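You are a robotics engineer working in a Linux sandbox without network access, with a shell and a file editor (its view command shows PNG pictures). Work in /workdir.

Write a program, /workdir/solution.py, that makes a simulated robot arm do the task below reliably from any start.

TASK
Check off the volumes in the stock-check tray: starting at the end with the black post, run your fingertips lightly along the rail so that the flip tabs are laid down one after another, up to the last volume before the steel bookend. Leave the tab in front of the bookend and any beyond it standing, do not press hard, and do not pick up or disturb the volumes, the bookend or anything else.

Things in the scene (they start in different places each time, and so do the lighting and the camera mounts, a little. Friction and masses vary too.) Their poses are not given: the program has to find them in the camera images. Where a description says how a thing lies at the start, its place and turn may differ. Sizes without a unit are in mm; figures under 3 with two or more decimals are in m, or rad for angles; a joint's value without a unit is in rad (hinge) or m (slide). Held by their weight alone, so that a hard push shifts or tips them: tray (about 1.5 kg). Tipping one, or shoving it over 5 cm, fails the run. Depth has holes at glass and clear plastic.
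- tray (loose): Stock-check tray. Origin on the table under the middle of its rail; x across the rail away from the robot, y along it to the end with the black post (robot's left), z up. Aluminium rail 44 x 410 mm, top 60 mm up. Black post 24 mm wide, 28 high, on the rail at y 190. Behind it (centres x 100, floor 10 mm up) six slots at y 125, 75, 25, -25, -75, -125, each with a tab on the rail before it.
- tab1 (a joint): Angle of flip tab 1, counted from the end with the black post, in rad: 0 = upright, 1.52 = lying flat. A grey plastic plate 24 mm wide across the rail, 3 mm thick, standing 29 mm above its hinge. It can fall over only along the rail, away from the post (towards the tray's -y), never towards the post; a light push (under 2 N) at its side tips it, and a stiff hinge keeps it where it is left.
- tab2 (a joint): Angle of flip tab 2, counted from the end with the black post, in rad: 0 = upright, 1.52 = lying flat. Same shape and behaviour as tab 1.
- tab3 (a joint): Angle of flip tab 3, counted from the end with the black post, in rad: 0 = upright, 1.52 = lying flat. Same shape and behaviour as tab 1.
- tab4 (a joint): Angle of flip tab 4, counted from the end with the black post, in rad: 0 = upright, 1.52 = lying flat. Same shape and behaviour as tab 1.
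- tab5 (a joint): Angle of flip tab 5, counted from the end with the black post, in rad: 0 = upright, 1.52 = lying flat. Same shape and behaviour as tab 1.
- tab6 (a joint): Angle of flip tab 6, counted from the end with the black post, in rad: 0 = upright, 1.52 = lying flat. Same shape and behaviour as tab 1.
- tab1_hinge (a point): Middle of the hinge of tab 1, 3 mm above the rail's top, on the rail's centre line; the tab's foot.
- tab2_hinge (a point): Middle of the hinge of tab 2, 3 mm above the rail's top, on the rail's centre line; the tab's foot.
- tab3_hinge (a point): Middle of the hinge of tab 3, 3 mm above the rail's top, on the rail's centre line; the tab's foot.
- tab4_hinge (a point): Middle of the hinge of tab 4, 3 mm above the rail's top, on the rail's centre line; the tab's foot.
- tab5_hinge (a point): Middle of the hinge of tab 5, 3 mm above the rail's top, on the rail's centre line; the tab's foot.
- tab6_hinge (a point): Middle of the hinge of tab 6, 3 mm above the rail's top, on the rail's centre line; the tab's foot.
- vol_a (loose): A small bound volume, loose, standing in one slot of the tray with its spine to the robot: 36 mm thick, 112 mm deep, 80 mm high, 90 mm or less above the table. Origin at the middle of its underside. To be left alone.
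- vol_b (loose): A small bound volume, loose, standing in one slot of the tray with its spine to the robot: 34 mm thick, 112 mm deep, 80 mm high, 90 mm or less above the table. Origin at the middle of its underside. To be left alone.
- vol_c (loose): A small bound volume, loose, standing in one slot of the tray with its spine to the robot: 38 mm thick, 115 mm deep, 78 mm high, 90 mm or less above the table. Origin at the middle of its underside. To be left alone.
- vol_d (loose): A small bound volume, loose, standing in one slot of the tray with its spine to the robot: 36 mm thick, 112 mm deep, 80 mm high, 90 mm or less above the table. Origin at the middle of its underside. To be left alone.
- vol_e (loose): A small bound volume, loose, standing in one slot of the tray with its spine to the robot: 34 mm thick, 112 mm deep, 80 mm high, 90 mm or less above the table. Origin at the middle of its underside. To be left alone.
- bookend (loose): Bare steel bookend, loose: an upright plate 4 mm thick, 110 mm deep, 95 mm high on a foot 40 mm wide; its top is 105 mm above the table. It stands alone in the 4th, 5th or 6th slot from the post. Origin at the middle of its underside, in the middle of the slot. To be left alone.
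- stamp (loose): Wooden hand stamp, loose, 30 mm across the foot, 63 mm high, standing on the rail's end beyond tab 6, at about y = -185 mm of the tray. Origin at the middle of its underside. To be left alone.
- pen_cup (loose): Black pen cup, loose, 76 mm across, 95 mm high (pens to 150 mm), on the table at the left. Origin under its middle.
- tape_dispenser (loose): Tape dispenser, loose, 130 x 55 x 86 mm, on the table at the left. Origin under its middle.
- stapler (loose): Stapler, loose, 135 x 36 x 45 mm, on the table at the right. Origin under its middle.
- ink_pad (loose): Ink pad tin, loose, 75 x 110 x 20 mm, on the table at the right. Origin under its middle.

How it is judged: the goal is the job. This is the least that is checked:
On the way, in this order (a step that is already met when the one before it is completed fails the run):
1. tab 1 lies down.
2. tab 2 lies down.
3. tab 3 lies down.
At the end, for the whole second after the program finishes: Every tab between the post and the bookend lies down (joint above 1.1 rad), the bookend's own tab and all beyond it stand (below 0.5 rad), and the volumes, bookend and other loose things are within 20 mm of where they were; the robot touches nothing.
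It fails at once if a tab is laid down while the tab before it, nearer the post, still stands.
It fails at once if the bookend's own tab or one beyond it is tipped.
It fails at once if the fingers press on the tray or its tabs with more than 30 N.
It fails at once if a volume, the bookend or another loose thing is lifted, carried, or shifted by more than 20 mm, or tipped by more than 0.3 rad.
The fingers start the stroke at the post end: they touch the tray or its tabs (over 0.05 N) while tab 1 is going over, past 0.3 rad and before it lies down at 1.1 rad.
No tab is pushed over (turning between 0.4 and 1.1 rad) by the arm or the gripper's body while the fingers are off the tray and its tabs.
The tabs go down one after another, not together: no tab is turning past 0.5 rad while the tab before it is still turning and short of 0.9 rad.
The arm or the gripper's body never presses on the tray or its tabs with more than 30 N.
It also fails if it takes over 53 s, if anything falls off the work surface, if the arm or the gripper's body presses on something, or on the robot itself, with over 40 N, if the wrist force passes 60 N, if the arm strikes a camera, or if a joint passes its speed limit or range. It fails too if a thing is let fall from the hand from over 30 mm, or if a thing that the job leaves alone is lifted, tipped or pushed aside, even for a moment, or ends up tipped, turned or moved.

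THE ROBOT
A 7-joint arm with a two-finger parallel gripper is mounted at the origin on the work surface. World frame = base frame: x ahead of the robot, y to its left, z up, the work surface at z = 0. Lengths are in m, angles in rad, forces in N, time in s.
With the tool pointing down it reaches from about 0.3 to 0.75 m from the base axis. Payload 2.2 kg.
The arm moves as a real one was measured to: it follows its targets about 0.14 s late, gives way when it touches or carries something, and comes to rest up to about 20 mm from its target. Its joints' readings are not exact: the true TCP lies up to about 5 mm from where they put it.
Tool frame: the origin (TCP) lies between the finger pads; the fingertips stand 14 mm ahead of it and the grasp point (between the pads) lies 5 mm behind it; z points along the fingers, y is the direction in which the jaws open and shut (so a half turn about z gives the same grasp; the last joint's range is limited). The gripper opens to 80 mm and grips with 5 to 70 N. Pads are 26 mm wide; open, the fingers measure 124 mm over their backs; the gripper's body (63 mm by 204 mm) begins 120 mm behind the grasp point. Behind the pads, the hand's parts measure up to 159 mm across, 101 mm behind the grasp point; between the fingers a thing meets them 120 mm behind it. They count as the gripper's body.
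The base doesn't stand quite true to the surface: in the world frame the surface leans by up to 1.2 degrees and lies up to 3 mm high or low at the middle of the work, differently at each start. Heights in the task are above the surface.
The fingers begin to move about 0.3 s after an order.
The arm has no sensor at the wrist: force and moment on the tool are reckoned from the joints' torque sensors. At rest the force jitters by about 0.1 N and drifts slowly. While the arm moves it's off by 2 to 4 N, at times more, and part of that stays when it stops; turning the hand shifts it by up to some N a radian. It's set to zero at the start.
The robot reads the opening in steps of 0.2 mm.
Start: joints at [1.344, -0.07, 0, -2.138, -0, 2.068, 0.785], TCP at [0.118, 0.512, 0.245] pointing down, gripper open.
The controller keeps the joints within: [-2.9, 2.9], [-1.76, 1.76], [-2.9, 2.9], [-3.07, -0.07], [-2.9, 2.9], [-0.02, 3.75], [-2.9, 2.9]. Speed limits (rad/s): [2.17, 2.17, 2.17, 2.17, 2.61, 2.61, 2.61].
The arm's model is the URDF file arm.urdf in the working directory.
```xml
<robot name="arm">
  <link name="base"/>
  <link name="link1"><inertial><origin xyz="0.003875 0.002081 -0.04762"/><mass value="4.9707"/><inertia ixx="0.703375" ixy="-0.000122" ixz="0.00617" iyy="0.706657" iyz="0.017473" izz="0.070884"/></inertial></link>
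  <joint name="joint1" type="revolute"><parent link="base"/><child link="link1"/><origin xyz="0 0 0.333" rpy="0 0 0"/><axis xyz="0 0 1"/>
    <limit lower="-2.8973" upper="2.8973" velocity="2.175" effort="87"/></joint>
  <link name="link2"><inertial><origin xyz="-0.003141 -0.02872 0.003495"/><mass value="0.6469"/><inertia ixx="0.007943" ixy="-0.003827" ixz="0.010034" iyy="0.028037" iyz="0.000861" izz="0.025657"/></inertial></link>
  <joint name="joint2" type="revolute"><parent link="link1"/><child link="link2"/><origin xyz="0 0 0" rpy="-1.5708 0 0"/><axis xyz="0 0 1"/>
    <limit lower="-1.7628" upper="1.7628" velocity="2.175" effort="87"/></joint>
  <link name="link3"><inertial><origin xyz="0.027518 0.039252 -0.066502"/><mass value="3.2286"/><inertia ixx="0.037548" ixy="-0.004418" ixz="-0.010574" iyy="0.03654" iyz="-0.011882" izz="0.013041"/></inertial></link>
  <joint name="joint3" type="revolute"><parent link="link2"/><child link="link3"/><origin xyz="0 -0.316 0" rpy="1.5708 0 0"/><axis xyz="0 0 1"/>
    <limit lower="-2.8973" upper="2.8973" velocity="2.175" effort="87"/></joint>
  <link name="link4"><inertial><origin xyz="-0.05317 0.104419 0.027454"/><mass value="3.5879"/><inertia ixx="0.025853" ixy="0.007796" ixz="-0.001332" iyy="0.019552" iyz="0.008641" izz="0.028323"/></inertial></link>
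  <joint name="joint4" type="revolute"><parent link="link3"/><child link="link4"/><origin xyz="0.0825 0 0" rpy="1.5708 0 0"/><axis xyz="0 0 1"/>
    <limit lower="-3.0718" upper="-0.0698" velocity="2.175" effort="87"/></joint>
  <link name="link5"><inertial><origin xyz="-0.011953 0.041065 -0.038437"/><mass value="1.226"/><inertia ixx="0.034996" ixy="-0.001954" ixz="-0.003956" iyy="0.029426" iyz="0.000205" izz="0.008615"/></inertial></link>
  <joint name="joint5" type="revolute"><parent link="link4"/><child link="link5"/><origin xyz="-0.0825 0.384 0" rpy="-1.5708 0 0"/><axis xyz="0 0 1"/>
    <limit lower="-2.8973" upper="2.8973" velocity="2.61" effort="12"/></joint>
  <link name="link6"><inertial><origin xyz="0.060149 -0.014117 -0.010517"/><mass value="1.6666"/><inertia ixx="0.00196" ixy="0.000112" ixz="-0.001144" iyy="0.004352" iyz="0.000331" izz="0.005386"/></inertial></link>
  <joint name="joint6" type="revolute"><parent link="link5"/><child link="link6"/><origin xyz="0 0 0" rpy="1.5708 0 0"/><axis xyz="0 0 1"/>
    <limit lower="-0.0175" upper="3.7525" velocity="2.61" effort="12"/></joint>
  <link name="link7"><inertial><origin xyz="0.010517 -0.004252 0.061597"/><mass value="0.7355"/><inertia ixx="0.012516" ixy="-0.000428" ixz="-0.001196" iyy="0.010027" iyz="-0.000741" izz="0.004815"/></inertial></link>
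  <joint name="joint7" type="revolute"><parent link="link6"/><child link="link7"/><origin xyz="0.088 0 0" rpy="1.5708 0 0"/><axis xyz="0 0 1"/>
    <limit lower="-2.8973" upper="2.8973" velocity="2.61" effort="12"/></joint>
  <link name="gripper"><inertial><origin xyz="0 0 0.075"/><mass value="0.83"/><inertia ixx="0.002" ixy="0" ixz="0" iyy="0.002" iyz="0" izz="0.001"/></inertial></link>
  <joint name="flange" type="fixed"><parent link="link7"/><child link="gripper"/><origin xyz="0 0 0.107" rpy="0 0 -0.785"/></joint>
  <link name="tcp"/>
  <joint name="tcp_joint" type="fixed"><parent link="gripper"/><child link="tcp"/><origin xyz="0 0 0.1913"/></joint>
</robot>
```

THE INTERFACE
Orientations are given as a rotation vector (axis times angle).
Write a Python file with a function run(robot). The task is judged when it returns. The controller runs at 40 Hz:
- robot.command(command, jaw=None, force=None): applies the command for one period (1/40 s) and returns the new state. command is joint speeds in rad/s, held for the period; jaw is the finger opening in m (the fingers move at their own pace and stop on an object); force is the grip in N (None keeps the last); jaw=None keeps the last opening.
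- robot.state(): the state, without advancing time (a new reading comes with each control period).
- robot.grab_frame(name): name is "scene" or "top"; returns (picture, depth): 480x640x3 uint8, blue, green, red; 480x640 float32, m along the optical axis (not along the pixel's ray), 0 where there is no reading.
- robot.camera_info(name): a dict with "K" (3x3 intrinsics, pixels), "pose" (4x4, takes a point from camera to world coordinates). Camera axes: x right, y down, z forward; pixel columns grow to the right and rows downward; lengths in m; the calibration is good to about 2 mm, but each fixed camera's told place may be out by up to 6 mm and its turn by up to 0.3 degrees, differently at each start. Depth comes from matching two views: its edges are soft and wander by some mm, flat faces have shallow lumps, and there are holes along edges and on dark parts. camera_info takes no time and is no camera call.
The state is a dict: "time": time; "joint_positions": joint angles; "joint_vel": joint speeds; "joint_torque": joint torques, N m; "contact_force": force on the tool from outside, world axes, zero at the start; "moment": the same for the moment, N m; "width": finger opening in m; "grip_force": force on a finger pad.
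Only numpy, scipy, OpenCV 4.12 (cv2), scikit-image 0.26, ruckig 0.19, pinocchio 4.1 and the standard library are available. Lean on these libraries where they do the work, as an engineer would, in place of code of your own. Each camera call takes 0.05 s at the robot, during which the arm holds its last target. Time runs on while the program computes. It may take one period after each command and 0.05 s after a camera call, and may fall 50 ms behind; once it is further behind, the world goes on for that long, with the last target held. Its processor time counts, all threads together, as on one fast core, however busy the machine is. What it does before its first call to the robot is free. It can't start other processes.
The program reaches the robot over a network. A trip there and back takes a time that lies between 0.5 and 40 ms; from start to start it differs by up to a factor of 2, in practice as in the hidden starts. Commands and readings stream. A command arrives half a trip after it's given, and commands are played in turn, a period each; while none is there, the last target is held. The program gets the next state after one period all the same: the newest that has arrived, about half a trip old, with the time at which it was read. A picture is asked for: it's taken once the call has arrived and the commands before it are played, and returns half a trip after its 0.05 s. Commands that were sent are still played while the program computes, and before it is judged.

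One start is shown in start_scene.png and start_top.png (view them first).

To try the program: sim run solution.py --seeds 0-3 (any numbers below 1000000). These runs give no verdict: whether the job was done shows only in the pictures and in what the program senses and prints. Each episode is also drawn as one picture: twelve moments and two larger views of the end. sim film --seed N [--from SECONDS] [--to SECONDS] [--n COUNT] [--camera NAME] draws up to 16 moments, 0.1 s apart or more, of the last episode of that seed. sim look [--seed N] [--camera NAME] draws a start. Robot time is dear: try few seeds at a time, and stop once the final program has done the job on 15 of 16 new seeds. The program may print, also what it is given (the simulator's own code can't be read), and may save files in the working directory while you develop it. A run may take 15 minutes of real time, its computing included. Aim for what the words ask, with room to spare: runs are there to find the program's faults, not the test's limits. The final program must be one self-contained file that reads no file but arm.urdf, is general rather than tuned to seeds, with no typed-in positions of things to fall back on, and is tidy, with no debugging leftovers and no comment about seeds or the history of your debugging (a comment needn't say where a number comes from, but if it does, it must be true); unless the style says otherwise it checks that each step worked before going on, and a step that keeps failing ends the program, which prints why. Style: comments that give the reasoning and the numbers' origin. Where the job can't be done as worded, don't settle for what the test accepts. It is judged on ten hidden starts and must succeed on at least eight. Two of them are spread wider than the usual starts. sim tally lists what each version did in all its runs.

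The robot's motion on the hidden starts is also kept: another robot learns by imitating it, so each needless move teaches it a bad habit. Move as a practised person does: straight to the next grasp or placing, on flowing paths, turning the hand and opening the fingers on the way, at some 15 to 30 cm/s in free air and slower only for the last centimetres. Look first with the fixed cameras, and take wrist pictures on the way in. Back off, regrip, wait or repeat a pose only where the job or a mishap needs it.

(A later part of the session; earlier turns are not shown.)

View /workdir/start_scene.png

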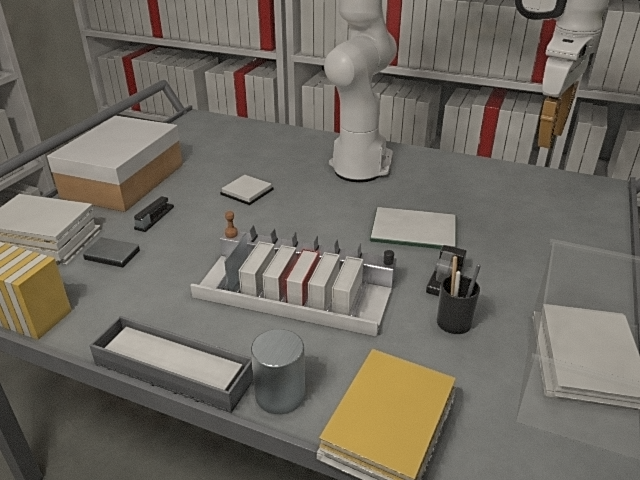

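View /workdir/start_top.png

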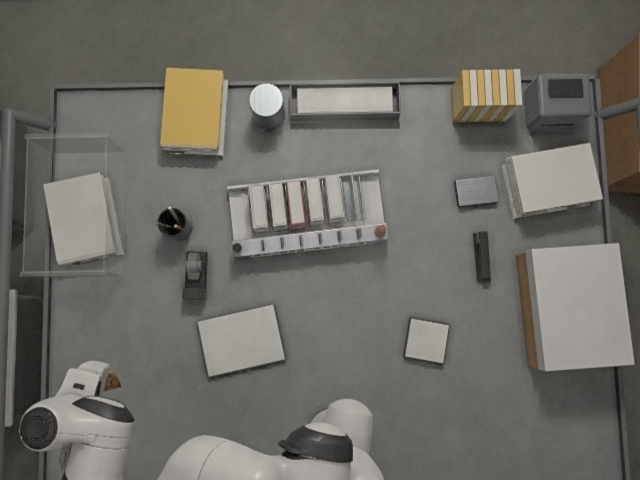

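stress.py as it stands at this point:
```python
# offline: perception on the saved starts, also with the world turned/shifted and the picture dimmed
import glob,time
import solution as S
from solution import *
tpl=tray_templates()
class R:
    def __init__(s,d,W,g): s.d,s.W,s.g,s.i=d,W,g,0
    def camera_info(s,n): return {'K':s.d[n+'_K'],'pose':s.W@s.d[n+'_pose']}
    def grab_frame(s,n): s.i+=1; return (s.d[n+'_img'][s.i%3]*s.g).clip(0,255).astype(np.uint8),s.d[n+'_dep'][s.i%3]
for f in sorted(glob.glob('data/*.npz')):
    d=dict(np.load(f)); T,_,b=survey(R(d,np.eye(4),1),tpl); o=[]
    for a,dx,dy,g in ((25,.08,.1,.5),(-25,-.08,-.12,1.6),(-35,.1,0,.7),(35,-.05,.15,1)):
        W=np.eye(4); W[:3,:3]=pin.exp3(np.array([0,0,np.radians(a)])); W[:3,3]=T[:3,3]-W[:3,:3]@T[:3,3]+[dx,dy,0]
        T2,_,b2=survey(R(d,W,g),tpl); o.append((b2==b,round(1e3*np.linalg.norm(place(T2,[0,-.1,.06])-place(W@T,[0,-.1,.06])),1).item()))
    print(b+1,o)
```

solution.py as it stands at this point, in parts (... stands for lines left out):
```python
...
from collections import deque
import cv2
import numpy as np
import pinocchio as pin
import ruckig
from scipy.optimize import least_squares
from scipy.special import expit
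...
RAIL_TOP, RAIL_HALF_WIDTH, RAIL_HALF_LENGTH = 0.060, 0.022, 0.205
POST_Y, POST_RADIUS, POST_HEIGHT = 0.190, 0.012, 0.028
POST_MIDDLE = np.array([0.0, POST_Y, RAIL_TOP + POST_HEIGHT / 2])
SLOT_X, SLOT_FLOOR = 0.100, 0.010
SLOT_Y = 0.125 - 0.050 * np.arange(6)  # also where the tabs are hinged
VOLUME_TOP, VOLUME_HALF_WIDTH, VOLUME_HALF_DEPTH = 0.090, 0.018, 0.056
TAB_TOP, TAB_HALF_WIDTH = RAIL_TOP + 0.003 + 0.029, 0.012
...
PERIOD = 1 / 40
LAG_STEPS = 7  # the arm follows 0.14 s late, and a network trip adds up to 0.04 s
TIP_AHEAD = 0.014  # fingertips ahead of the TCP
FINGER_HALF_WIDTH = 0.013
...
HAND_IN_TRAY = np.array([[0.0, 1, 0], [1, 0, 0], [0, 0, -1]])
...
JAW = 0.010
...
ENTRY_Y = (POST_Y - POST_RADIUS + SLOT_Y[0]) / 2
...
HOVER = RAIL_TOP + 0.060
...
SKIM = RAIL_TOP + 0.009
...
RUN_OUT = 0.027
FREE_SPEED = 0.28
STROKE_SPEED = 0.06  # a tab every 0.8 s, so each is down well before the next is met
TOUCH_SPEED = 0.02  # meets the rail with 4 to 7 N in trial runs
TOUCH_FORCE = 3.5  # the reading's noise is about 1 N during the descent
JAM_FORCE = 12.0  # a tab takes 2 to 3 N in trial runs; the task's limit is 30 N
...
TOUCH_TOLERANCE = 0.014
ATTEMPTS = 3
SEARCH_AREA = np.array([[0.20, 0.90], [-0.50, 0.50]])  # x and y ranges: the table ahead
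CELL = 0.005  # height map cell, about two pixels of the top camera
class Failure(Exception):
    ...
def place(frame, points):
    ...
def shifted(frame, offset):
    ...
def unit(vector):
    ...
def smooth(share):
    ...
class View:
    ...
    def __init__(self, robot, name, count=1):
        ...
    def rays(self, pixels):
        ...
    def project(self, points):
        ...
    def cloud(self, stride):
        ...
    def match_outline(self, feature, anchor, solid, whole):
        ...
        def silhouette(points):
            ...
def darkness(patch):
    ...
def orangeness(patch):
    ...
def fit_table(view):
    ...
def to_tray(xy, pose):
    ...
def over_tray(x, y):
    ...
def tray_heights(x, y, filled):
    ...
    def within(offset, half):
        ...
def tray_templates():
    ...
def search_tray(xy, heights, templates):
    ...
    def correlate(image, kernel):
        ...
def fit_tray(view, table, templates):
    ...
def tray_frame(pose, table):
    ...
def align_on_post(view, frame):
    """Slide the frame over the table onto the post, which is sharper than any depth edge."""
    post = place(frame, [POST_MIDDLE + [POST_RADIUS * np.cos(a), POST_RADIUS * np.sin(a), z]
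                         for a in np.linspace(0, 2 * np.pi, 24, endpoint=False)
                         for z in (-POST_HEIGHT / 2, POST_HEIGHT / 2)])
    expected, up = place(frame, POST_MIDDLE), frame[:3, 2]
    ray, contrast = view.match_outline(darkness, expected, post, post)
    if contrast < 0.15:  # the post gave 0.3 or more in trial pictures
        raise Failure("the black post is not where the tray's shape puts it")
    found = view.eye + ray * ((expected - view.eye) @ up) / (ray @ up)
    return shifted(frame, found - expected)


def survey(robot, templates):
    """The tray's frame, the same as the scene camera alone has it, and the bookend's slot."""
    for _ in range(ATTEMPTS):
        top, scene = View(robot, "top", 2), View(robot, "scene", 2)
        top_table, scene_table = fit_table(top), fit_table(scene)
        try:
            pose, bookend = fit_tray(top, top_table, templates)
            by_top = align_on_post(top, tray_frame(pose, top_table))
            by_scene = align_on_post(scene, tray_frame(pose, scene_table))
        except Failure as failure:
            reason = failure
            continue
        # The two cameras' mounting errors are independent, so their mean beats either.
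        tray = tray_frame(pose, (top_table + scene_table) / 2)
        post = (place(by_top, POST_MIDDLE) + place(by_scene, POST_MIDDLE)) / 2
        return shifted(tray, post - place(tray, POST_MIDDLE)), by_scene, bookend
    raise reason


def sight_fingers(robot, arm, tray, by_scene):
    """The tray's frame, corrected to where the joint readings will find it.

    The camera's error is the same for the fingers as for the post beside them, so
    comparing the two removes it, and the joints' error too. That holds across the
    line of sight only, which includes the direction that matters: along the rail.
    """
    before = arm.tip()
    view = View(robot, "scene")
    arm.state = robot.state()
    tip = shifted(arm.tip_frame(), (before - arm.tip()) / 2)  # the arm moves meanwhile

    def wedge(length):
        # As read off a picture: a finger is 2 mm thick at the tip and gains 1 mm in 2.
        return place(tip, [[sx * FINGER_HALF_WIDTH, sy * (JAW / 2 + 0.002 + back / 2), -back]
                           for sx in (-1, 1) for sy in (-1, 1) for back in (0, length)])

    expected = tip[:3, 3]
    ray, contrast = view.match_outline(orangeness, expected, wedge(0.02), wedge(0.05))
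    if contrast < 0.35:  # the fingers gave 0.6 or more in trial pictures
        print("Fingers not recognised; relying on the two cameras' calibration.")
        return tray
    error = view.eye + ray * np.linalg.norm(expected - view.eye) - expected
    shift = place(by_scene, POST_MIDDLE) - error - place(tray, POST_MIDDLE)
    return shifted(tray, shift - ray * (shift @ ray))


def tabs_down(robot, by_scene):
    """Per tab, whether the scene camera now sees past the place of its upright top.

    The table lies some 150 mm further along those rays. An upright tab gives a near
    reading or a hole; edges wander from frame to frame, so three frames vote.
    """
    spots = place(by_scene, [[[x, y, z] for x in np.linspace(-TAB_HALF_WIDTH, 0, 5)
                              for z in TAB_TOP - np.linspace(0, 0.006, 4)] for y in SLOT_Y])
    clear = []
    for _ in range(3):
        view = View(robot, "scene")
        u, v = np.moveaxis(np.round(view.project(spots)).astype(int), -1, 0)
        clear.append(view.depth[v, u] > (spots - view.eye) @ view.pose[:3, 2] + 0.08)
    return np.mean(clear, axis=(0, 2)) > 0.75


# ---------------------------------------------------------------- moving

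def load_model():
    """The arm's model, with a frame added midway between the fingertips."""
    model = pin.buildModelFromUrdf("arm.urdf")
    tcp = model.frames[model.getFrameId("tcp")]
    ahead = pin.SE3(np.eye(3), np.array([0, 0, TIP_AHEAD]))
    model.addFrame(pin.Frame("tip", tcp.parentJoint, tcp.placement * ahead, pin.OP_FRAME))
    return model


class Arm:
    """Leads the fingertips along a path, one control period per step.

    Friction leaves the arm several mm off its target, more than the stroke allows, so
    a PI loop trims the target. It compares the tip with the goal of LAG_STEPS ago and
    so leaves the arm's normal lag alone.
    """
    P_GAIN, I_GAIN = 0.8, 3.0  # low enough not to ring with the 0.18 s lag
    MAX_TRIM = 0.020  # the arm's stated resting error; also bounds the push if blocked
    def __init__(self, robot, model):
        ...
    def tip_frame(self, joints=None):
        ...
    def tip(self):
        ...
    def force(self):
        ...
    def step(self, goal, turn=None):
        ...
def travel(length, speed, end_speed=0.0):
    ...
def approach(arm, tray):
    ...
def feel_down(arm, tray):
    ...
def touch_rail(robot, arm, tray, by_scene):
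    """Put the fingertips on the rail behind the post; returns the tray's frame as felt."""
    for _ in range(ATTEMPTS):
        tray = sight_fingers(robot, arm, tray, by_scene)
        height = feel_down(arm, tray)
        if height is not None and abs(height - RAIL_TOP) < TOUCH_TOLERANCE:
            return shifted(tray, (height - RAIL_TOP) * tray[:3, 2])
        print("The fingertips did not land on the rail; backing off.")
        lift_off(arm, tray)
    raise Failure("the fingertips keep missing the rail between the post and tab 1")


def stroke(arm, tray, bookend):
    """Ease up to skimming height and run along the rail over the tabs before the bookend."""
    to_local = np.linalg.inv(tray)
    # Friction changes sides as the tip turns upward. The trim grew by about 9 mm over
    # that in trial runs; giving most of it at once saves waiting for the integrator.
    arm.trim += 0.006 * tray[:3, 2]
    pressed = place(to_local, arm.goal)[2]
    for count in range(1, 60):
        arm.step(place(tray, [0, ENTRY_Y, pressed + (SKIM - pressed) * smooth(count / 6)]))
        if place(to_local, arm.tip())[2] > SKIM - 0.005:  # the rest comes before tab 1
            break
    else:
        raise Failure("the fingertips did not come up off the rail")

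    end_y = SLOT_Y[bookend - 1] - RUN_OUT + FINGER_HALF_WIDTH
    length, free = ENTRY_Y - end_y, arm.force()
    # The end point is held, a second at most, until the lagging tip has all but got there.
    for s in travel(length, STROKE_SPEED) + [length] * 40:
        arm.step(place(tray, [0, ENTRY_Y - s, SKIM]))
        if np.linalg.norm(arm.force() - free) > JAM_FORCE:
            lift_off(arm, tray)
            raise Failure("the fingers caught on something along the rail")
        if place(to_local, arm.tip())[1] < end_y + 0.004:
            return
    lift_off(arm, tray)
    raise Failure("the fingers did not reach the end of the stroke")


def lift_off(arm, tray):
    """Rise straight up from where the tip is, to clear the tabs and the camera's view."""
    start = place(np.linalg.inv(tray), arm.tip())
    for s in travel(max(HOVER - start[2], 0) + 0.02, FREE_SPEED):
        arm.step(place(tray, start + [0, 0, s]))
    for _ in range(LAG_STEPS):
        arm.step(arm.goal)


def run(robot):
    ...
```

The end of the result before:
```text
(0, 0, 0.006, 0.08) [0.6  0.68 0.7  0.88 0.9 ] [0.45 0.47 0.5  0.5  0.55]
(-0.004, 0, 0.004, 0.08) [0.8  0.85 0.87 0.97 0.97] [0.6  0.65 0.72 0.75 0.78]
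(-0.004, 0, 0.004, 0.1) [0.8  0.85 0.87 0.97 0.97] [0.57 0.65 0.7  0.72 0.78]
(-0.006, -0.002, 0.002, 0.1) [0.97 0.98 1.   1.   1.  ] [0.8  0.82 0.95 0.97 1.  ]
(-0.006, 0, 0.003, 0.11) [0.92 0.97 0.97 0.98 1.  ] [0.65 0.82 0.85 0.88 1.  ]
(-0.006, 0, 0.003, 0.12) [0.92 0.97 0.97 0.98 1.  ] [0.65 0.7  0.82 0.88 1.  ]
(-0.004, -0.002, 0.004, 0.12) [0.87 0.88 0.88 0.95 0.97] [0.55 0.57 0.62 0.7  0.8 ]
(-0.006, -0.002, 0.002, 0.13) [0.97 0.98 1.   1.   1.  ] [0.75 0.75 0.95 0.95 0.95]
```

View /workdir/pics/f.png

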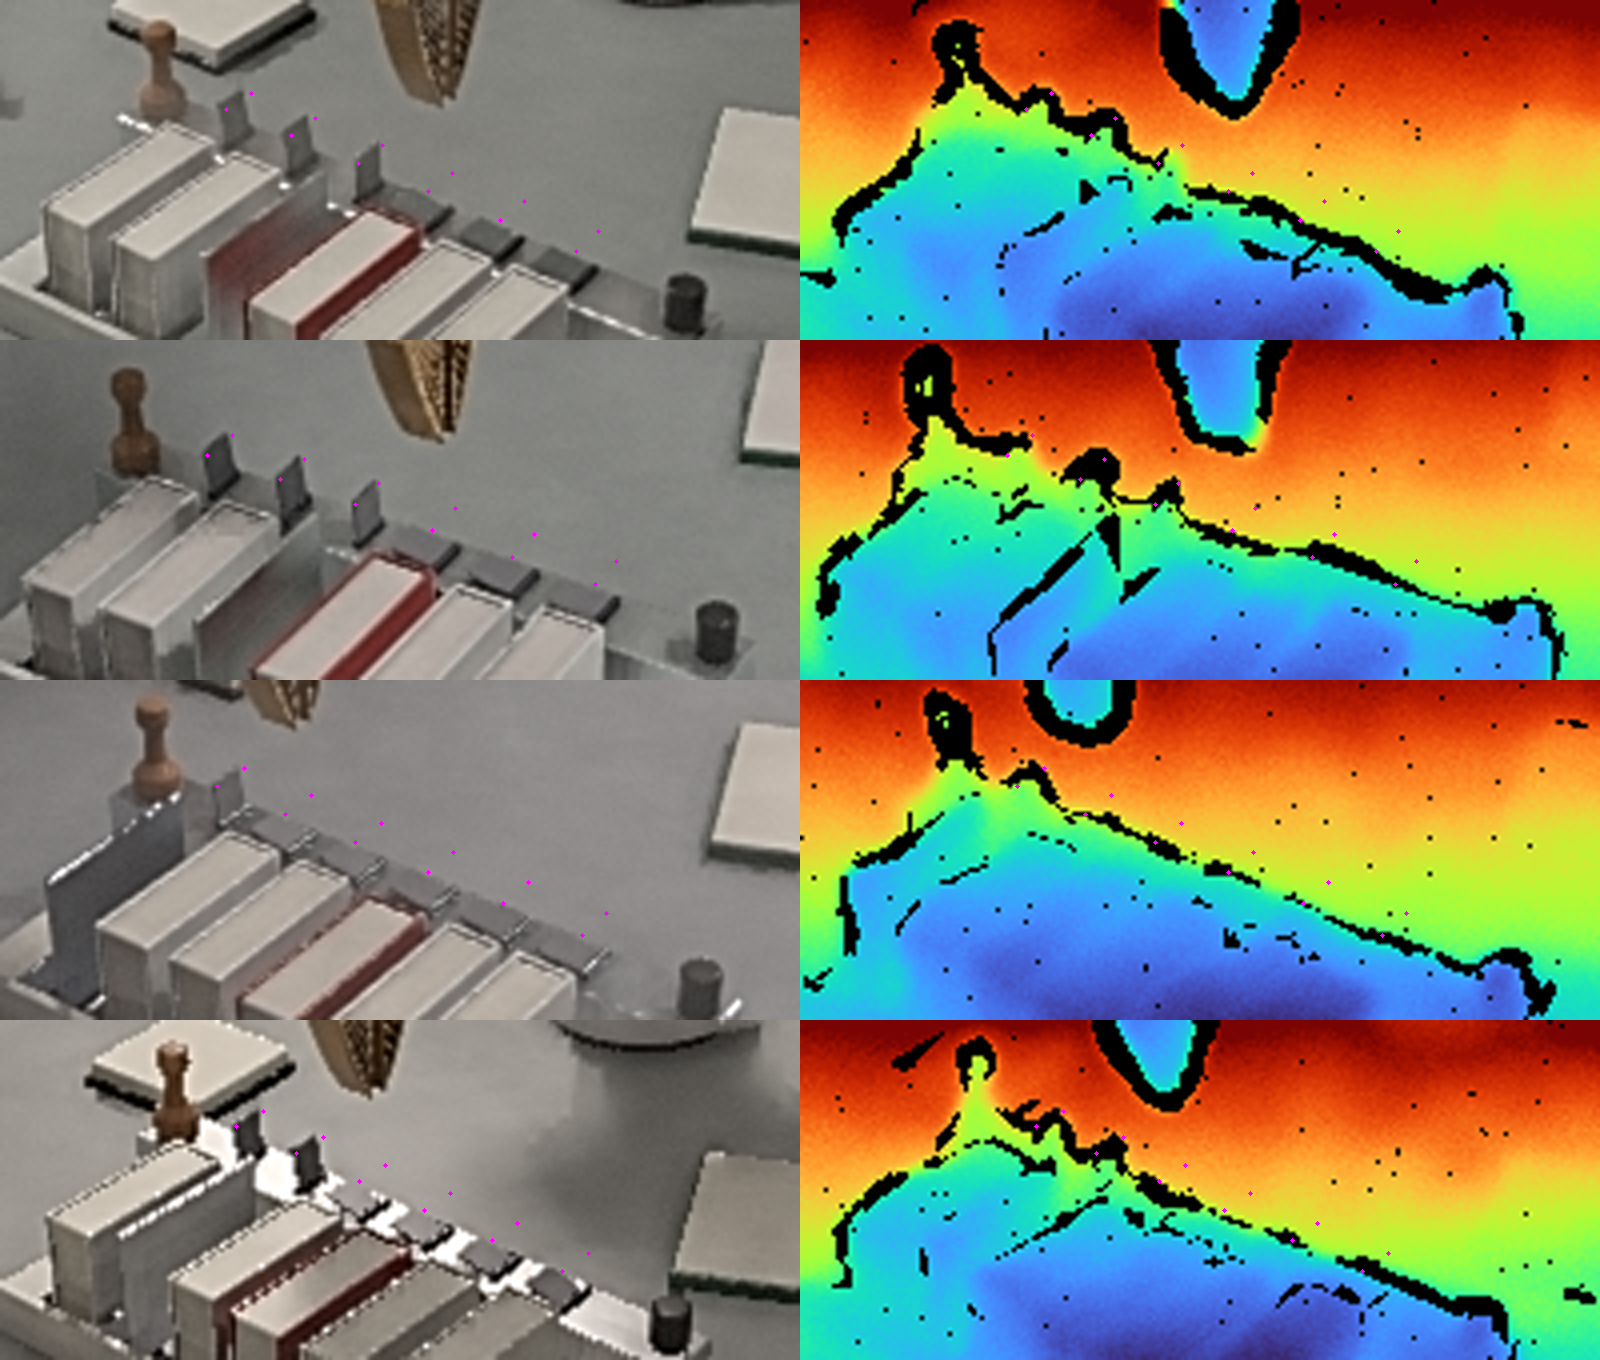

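```bash
cd /workdir; cat > chk4.py <<'E'
import pickle,glob,sys
from solution import *
np.set_printoptions(precision=2,suppress=True,linewidth=200)
class R:
    def __init__(s,p): s.p=list(p)
    def camera_info(s,n): return s.p[0][3]
    def grab_frame(s,n): return s.p.pop(0)[2]
Ls=[pickle.load(open(f,'rb')) for f in sorted(glob.glob('logs/1*.pkl'))]
for x0,x1,z0,z1,w in ((-.012,0,0,.01,.004),(-.012,.012,-.004,.014,.004),(-.012,0,-.004,.016,.005),(-.008,0,-.006,.02,.006),(-.012,-.004,-.006,.02,.008),(-.006,0,0,.012,.003)):
  dn,up,dn2,up2=[],[],[],[]
  for L in Ls:
    sc=[p for p in L['pics'] if p[0]=='scene']; T=L['by_scene']
    def sco(ps,dy=0):
        spots = place(T, [[[x, y+d+dy, z] for x in np.linspace(x0, x1, 4) for d in np.linspace(-w,w,5) for z in TAB_TOP - np.linspace(z0, z1, 8)] for y in SLOT_Y])
        c=[]
        for p in ps:
            view=View(R([p]),'scene'); u, v = np.moveaxis(np.round(view.project(spots)).astype(int), -1, 0)
            c.append(view.depth[v, u] > (spots - view.eye) @ view.pose[:3, 2] + .1)
        return np.mean(c,axis=(0,2))
    con=lambda ps:(sco(ps,.025)+sco(ps,-.025))/2-sco(ps)
    a=con(sc[3:]); b=L['bookend']; dn+=list(a[:b]); up+=list(a[b:])+list(con(sc[:2]))
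    a=sco(sc[3:])-sco(sc[:2]); dn2+=list(a[:b]); up2+=list(a[b:])
  print((x0,x1,z0,z1,w),'bump',np.sort(dn)[-3:],np.sort(up)[:3],'change',np.sort(dn2)[:3],np.sort(up2)[-3:])
E
python3 chk4.py
```

```text
(-0.012, 0, 0, 0.01, 0.004) bump [0.17 0.24 0.28] [0.43 0.44 0.45] change [0.44 0.51 0.51] [0.13 0.15 0.24]
(-0.012, 0.012, -0.004, 0.014, 0.004) bump [0.16 0.17 0.21] [0.25 0.25 0.27] change [0.24 0.29 0.33] [0.11 0.11 0.13]
(-0.012, 0, -0.004, 0.016, 0.005) bump [0.15 0.16 0.17] [0.29 0.31 0.31] change [0.35 0.4  0.42] [0.14 0.16 0.17]
(-0.008, 0, -0.006, 0.02, 0.006) bump [0.12 0.13 0.16] [0.27 0.29 0.3 ] change [0.29 0.3  0.33] [0.08 0.11 0.16]
(-0.012, -0.004, -0.006, 0.02, 0.008) bump [0.09 0.11 0.11] [0.05 0.09 0.14] change [0.27 0.3  0.31] [0.11 0.16 0.2 ]
(-0.006, 0, 0, 0.012, 0.003) bump [0.27 0.31 0.32] [0.31 0.32 0.36] change [0.27 0.3  0.32] [0.06 0.08 0.13]
```

```bash
cd /workdir; cat > edit3.py <<'E'
s=open('solution.py').read()
def rep(a,b):
    global s
    assert s.count(a)==1,a
    s=s.replace(a,b)
a=s.index('def tabs_down'); b=s.index('# ---------------------------------------------------------------- moving')
s=s[:a]+'''def tabs_down(robot, by_scene):
    """Per tab, whether the scene camera now sees past the place of its upright top.

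    The table lies some 150 mm further along those rays; an upright tab gives a near
    reading or a hole. Holes also wander along the rail's edge, so each tab's place is
    compared with the gaps on both sides of it, over three frames.
    """
    corner = np.array([[x, y, TAB_TOP - drop] for x in np.linspace(-TAB_HALF_WIDTH, 0, 4)
                       for y in np.linspace(-0.004, 0.004, 5) for drop in np.linspace(0, 0.01, 8)])
    stations = SLOT_Y[0] + 0.025 * (1 - np.arange(13))  # gap, tab 1, gap, ... tab 6, gap
    spots = place(by_scene, [corner + [0, y, 0] for y in stations])
    seen_past = []
    for _ in range(3):
        view = View(robot, "scene")
        u, v = np.moveaxis(np.round(view.project(spots)).astype(int), -1, 0)
        seen_past.append(view.depth[v, u] > (spots - view.eye) @ view.pose[:3, 2] + 0.1)
    clear = np.mean(seen_past, axis=(0, 2))
    blocked = (clear[:-1:2] + clear[2::2]) / 2 - clear[1::2]
    return blocked < 0.35  # trial pictures: under 0.3 for lying tabs, over 0.4 for upright


'''+s[b:]
rep("            by_top = align_on_post(top, tray_frame(pose, top_table))\n","")
rep("        tray = tray_frame(pose, (top_table + scene_table) / 2)\n","        by_top = tray_frame(pose, top_table)\n        tray = tray_frame(pose, (top_table + scene_table) / 2)\n")
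rep("the post gave 0.3 or more","the post gave about 0.5 to 0.8")
rep("the fingers gave 0.6 or more","the fingers gave about 0.6 to 0.8")
rep("0.8, 3.0  # low enough not to ring with the 0.18 s lag","0.6, 3.0  # with this lag, a P gain of 0.8 began to ring in trial runs")
rep("""            lift_off(arm, tray)
            raise Failure("the fingers caught on something along the rail")
        if place(to_local, arm.tip())[1] < end_y + 0.004:
            return
    lift_off(arm, tray)
    raise Failure("the fingers did not reach the end of the stroke")
""","""            break
        if place(to_local, arm.tip())[1] < end_y + 0.004:
            return
    arm.goal = arm.tip()  # stop pushing on whatever holds the fingers
    lift_off(arm, tray)
    raise Failure("the fingers caught on something before the end of the stroke")
""")
rep('''"""Rise straight up from where the tip is, to clear the tabs and the camera's view."""
    start = place(np.linalg.inv(tray), arm.tip())''','''"""Rise straight up, clear of the tabs and of the scene camera's view of them."""
    start = place(np.linalg.inv(tray), arm.goal)''')
open('solution.py','w').write(s)
E
python3 edit3.py; python3 stress.py; mkdir -p old; mv logs/1*.pkl old/
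cat > sheet.py <<'E'
import pickle,glob,sys
from solution import *
class R:
    def __init__(s,p): s.p=list(p)
    def camera_info(s,n): return s.p[0][3]
    def grab_frame(s,n): return s.p.pop(0)[2]
ims=[]
for f in sorted(glob.glob('logs/1*.pkl'))[-int(sys.argv[1]):]:
    L=pickle.load(open(f,'rb')); sc=[p for p in L['pics'] if p[0]=='scene']; T=L['by_scene']; b=L['bookend']
    c=L['cmd']; m=place(np.linalg.inv(L['tray']),[x[2][:3,3] for x in c])*1e3; i,k=L['touch_i'],L['fd_i']
    lead=m[:,1]-13; st=m[i:][(lead[i:]<127)&(lead[i:]>SLOT_Y[b-1]*1e3-22)&(np.arange(len(m)-i)<=np.argmin(lead[i:]))]
    low=m[i:][m[i:,2]<93]; ent=m[k:i][m[k:i,2]<93]
    F=np.array([x[0]['contact_force'][2] for x in c[k:i]]); F=(F[1:]+F[:-1])/2
    air=max(F[j]-np.median(F[:j-3]) for j in range(9,len(F)) if m[k+j+1,2]>62.5)
    print(f[-10:-4],'slot',b+1,'tray',(L['tray'][:2,3]).round(2),'yaw %.0f'%np.degrees(np.arctan2(L['tray'][1,0],L['tray'][0,0])),'h %.1f..%.1f'%(st[:,2].min()-60,st[:,2].max()-60),'|x| %.1f'%abs(st[:,0]).max(),'entry dy %.1f'%abs(ent[:,1]-151.5).max(),'gap to next %.1f'%(low[:,1].min()-13-SLOT_Y[b]*1e3-1.5),'air N %.1f'%air,'corr',((L['tray']-L['tray0'])[:3,3]*1e3).round(1))
    v=View(R(sc[-3:]),'scene',3); v0=View(R(sc[:2]),'scene',2); oo=v.project(place(T,[0.03,0,.07])).astype(int)-[100,50]
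    row=[cv2.resize(w.picture[oo[1]:oo[1]+100,oo[0]:oo[0]+200].astype(np.uint8),None,fx=4,fy=4,interpolation=cv2.INTER_CUBIC) for w in (v0,v)]
    cv2.putText(row[0],f[-10:-4],(5,390),0,.7,(0,255,255),2); ims.append(np.hstack(row))
for n in range(0,len(ims),4): cv2.imwrite('pics/s%d.png'%(n//4),np.vstack(ims[n:n+4]))
E
cat solution.py dbg_tail.py > dbg.py; sim run dbg.py --seeds 100-107 | grep -v drawn; python3 sheet.py 8
```

View /workdir/pics/s0.png

View /workdir/pics/s1.png

```text
4 [(True, 0.2), (True, 0.3), (True, 0.1), (True, 0.1)]
4 [(True, 0.2), (True, 0.3), (True, 0.2), (True, 0.4)]
5 [(True, 0.2), (True, 0.4), (True, 0.5), (True, 0.3)]
4 [(True, 0.2), (True, 0.2), (True, 0.5), (True, 0.2)]
5 [(True, 0.3), (True, 0.7), (True, 0.3), (True, 0.3)]
6 [(True, 0.3), (True, 0.5), (True, 0.1), (True, 0.1)]
6 [(True, 0.1), (True, 0.6), (True, 0.2), (True, 0.6)]
6 [(True, 0.2), (True, 0.6), (True, 0.1), (True, 0.3)]
seed 100: ran (10.71 s, 0.2 s of it while the program computed)
  peaks (forces smoothed over 0.04 s; joint_speed as a share of its limit): {'wrist_N': 5.87, 'joint_speed': 0.28}
  printed:
    contrast 0.74; contrast 0.67; touch 1.5
    Stopped: tabs 1 to 3 should lie down, but the camera shows [1 2 3 5] down
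    logs/1799220064638902205.pkl
seed 101: ran (11.14 s, 0.19 s of it while the program computed)
  peaks (forces smoothed over 0.04 s; joint_speed as a share of its limit): {'wrist_N': 9.73, 'joint_speed': 0.27}
  printed:
    contrast 0.87; contrast 0.80; touch 2.7
    Done: tabs 1 to 4 lie down; the bookend is in slot 5.
    logs/1799220063261314769.pkl
seed 102: ran (11.21 s, 0.2 s of it while the program computed)
  peaks (forces smoothed over 0.04 s; joint_speed as a share of its limit): {'wrist_N': 7.41, 'joint_speed': 0.25}
  printed:
    contrast 0.63; contrast 0.77; touch -0.2
    Stopped: tabs 1 to 4 should lie down, but the camera shows [1 2 3 4 5 6] down
    logs/1799220063617757314.pkl
seed 103: ran (10.52 s, 0.19 s of it while the program computed)
  peaks (forces smoothed over 0.04 s; joint_speed as a share of its limit): {'wrist_N': 7.14, 'joint_speed': 0.33}
  printed:
    contrast 0.81; contrast 0.71; touch 0.1
    Done: tabs 1 to 3 lie down; the bookend is in slot 4.
    logs/1799220062776048962.pkl
seed 104: ran (11.34 s, 0.19 s of it while the program computed)
  peaks (forces smoothed over 0.04 s; joint_speed as a share of its limit): {'wrist_N': 6.62, 'joint_speed': 0.28}
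  printed:
    contrast 1.37; contrast 0.78; touch 1.4
    Done: tabs 1 to 4 lie down; the bookend is in slot 5.
    logs/1799220075371080881.pkl
seed 105: ran (11.35 s, 0.17 s of it while the program computed)
  peaks (forces smoothed over 0.04 s; joint_speed as a share of its limit): {'wrist_N': 5.55, 'joint_speed': 0.29}
  printed:
    contrast 0.53; contrast 0.66; touch -0.4
    Done: tabs 1 to 4 lie down; the bookend is in slot 5.
    logs/1799220076130156084.pkl
seed 106: ran (10.49 s, 0.17 s of it while the program computed)
  peaks (forces smoothed over 0.04 s; joint_speed as a share of its limit): {'wrist_N': 5.29, 'joint_speed': 0.28}
  printed:
    contrast 0.70; contrast 0.75; touch 1.4
    Done: tabs 1 to 3 lie down; the bookend is in slot 4.
    logs/1799220075340371649.pkl
seed 107: ran (9.92 s, 0.18 s of it while the program computed)
  peaks (forces smoothed over 0.04 s; joint_speed as a share of its limit): {'wrist_N': 8.04, 'joint_speed': 0.32}
  printed:
    contrast 0.89; contrast 0.82; touch 2.4
    Done: tabs 1 to 3 lie down; the bookend is in slot 4.
    logs/1799220076129830934.pkl
8 run
048962 slot 4 tray [0.54 0.02] yaw 10 h 7.6..10.6 |x| 3.1 entry dy 0.6 gap to next 18.9 air N 1.6 corr [ 0.1 -0.7  0.4]
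314769 slot 5 tray [ 0.45 -0.  ] yaw 3 h 7.6..10.3 |x| 3.0 entry dy 1.1 gap to next 18.6 air N 2.5 corr [-1.4  3.6  2.8]
757314 slot 5 tray [0.43 0.06] yaw -7 h 7.4..11.4 |x| 2.4 entry dy 0.8 gap to next 18.7 air N 1.0 corr [ 2.5  3.7 -5.6]
902205 slot 4 tray [ 0.5  -0.01] yaw -14 h 7.3..11.1 |x| 1.8 entry dy 1.6 gap to next 17.4 air N 1.6 corr [ 1.5  5.9 -4.1]
371649 slot 4 tray [0.56 0.05] yaw -2 h 7.3..10.7 |x| 1.1 entry dy 2.2 gap to next 18.3 air N 1.6 corr [-1.5  7.   0.4]
080881 slot 5 tray [0.49 0.01] yaw -11 h 7.5..10.8 |x| 1.1 entry dy 1.3 gap to next 17.4 air N 1.7 corr [ 0.5 -0.4  0.9]
830934 slot 4 tray [0.42 0.08] yaw 6 h 7.6..10.5 |x| 2.3 entry dy 1.2 gap to next 19.3 air N 1.7 corr [-3.7  7.4  5.2]
156084 slot 5 tray [0.58 0.03] yaw 0 h 7.5..10.6 |x| 1.6 entry dy 0.6 gap to next 18.7 air N 2.2 corr [-2.   0.2  2.2]
```

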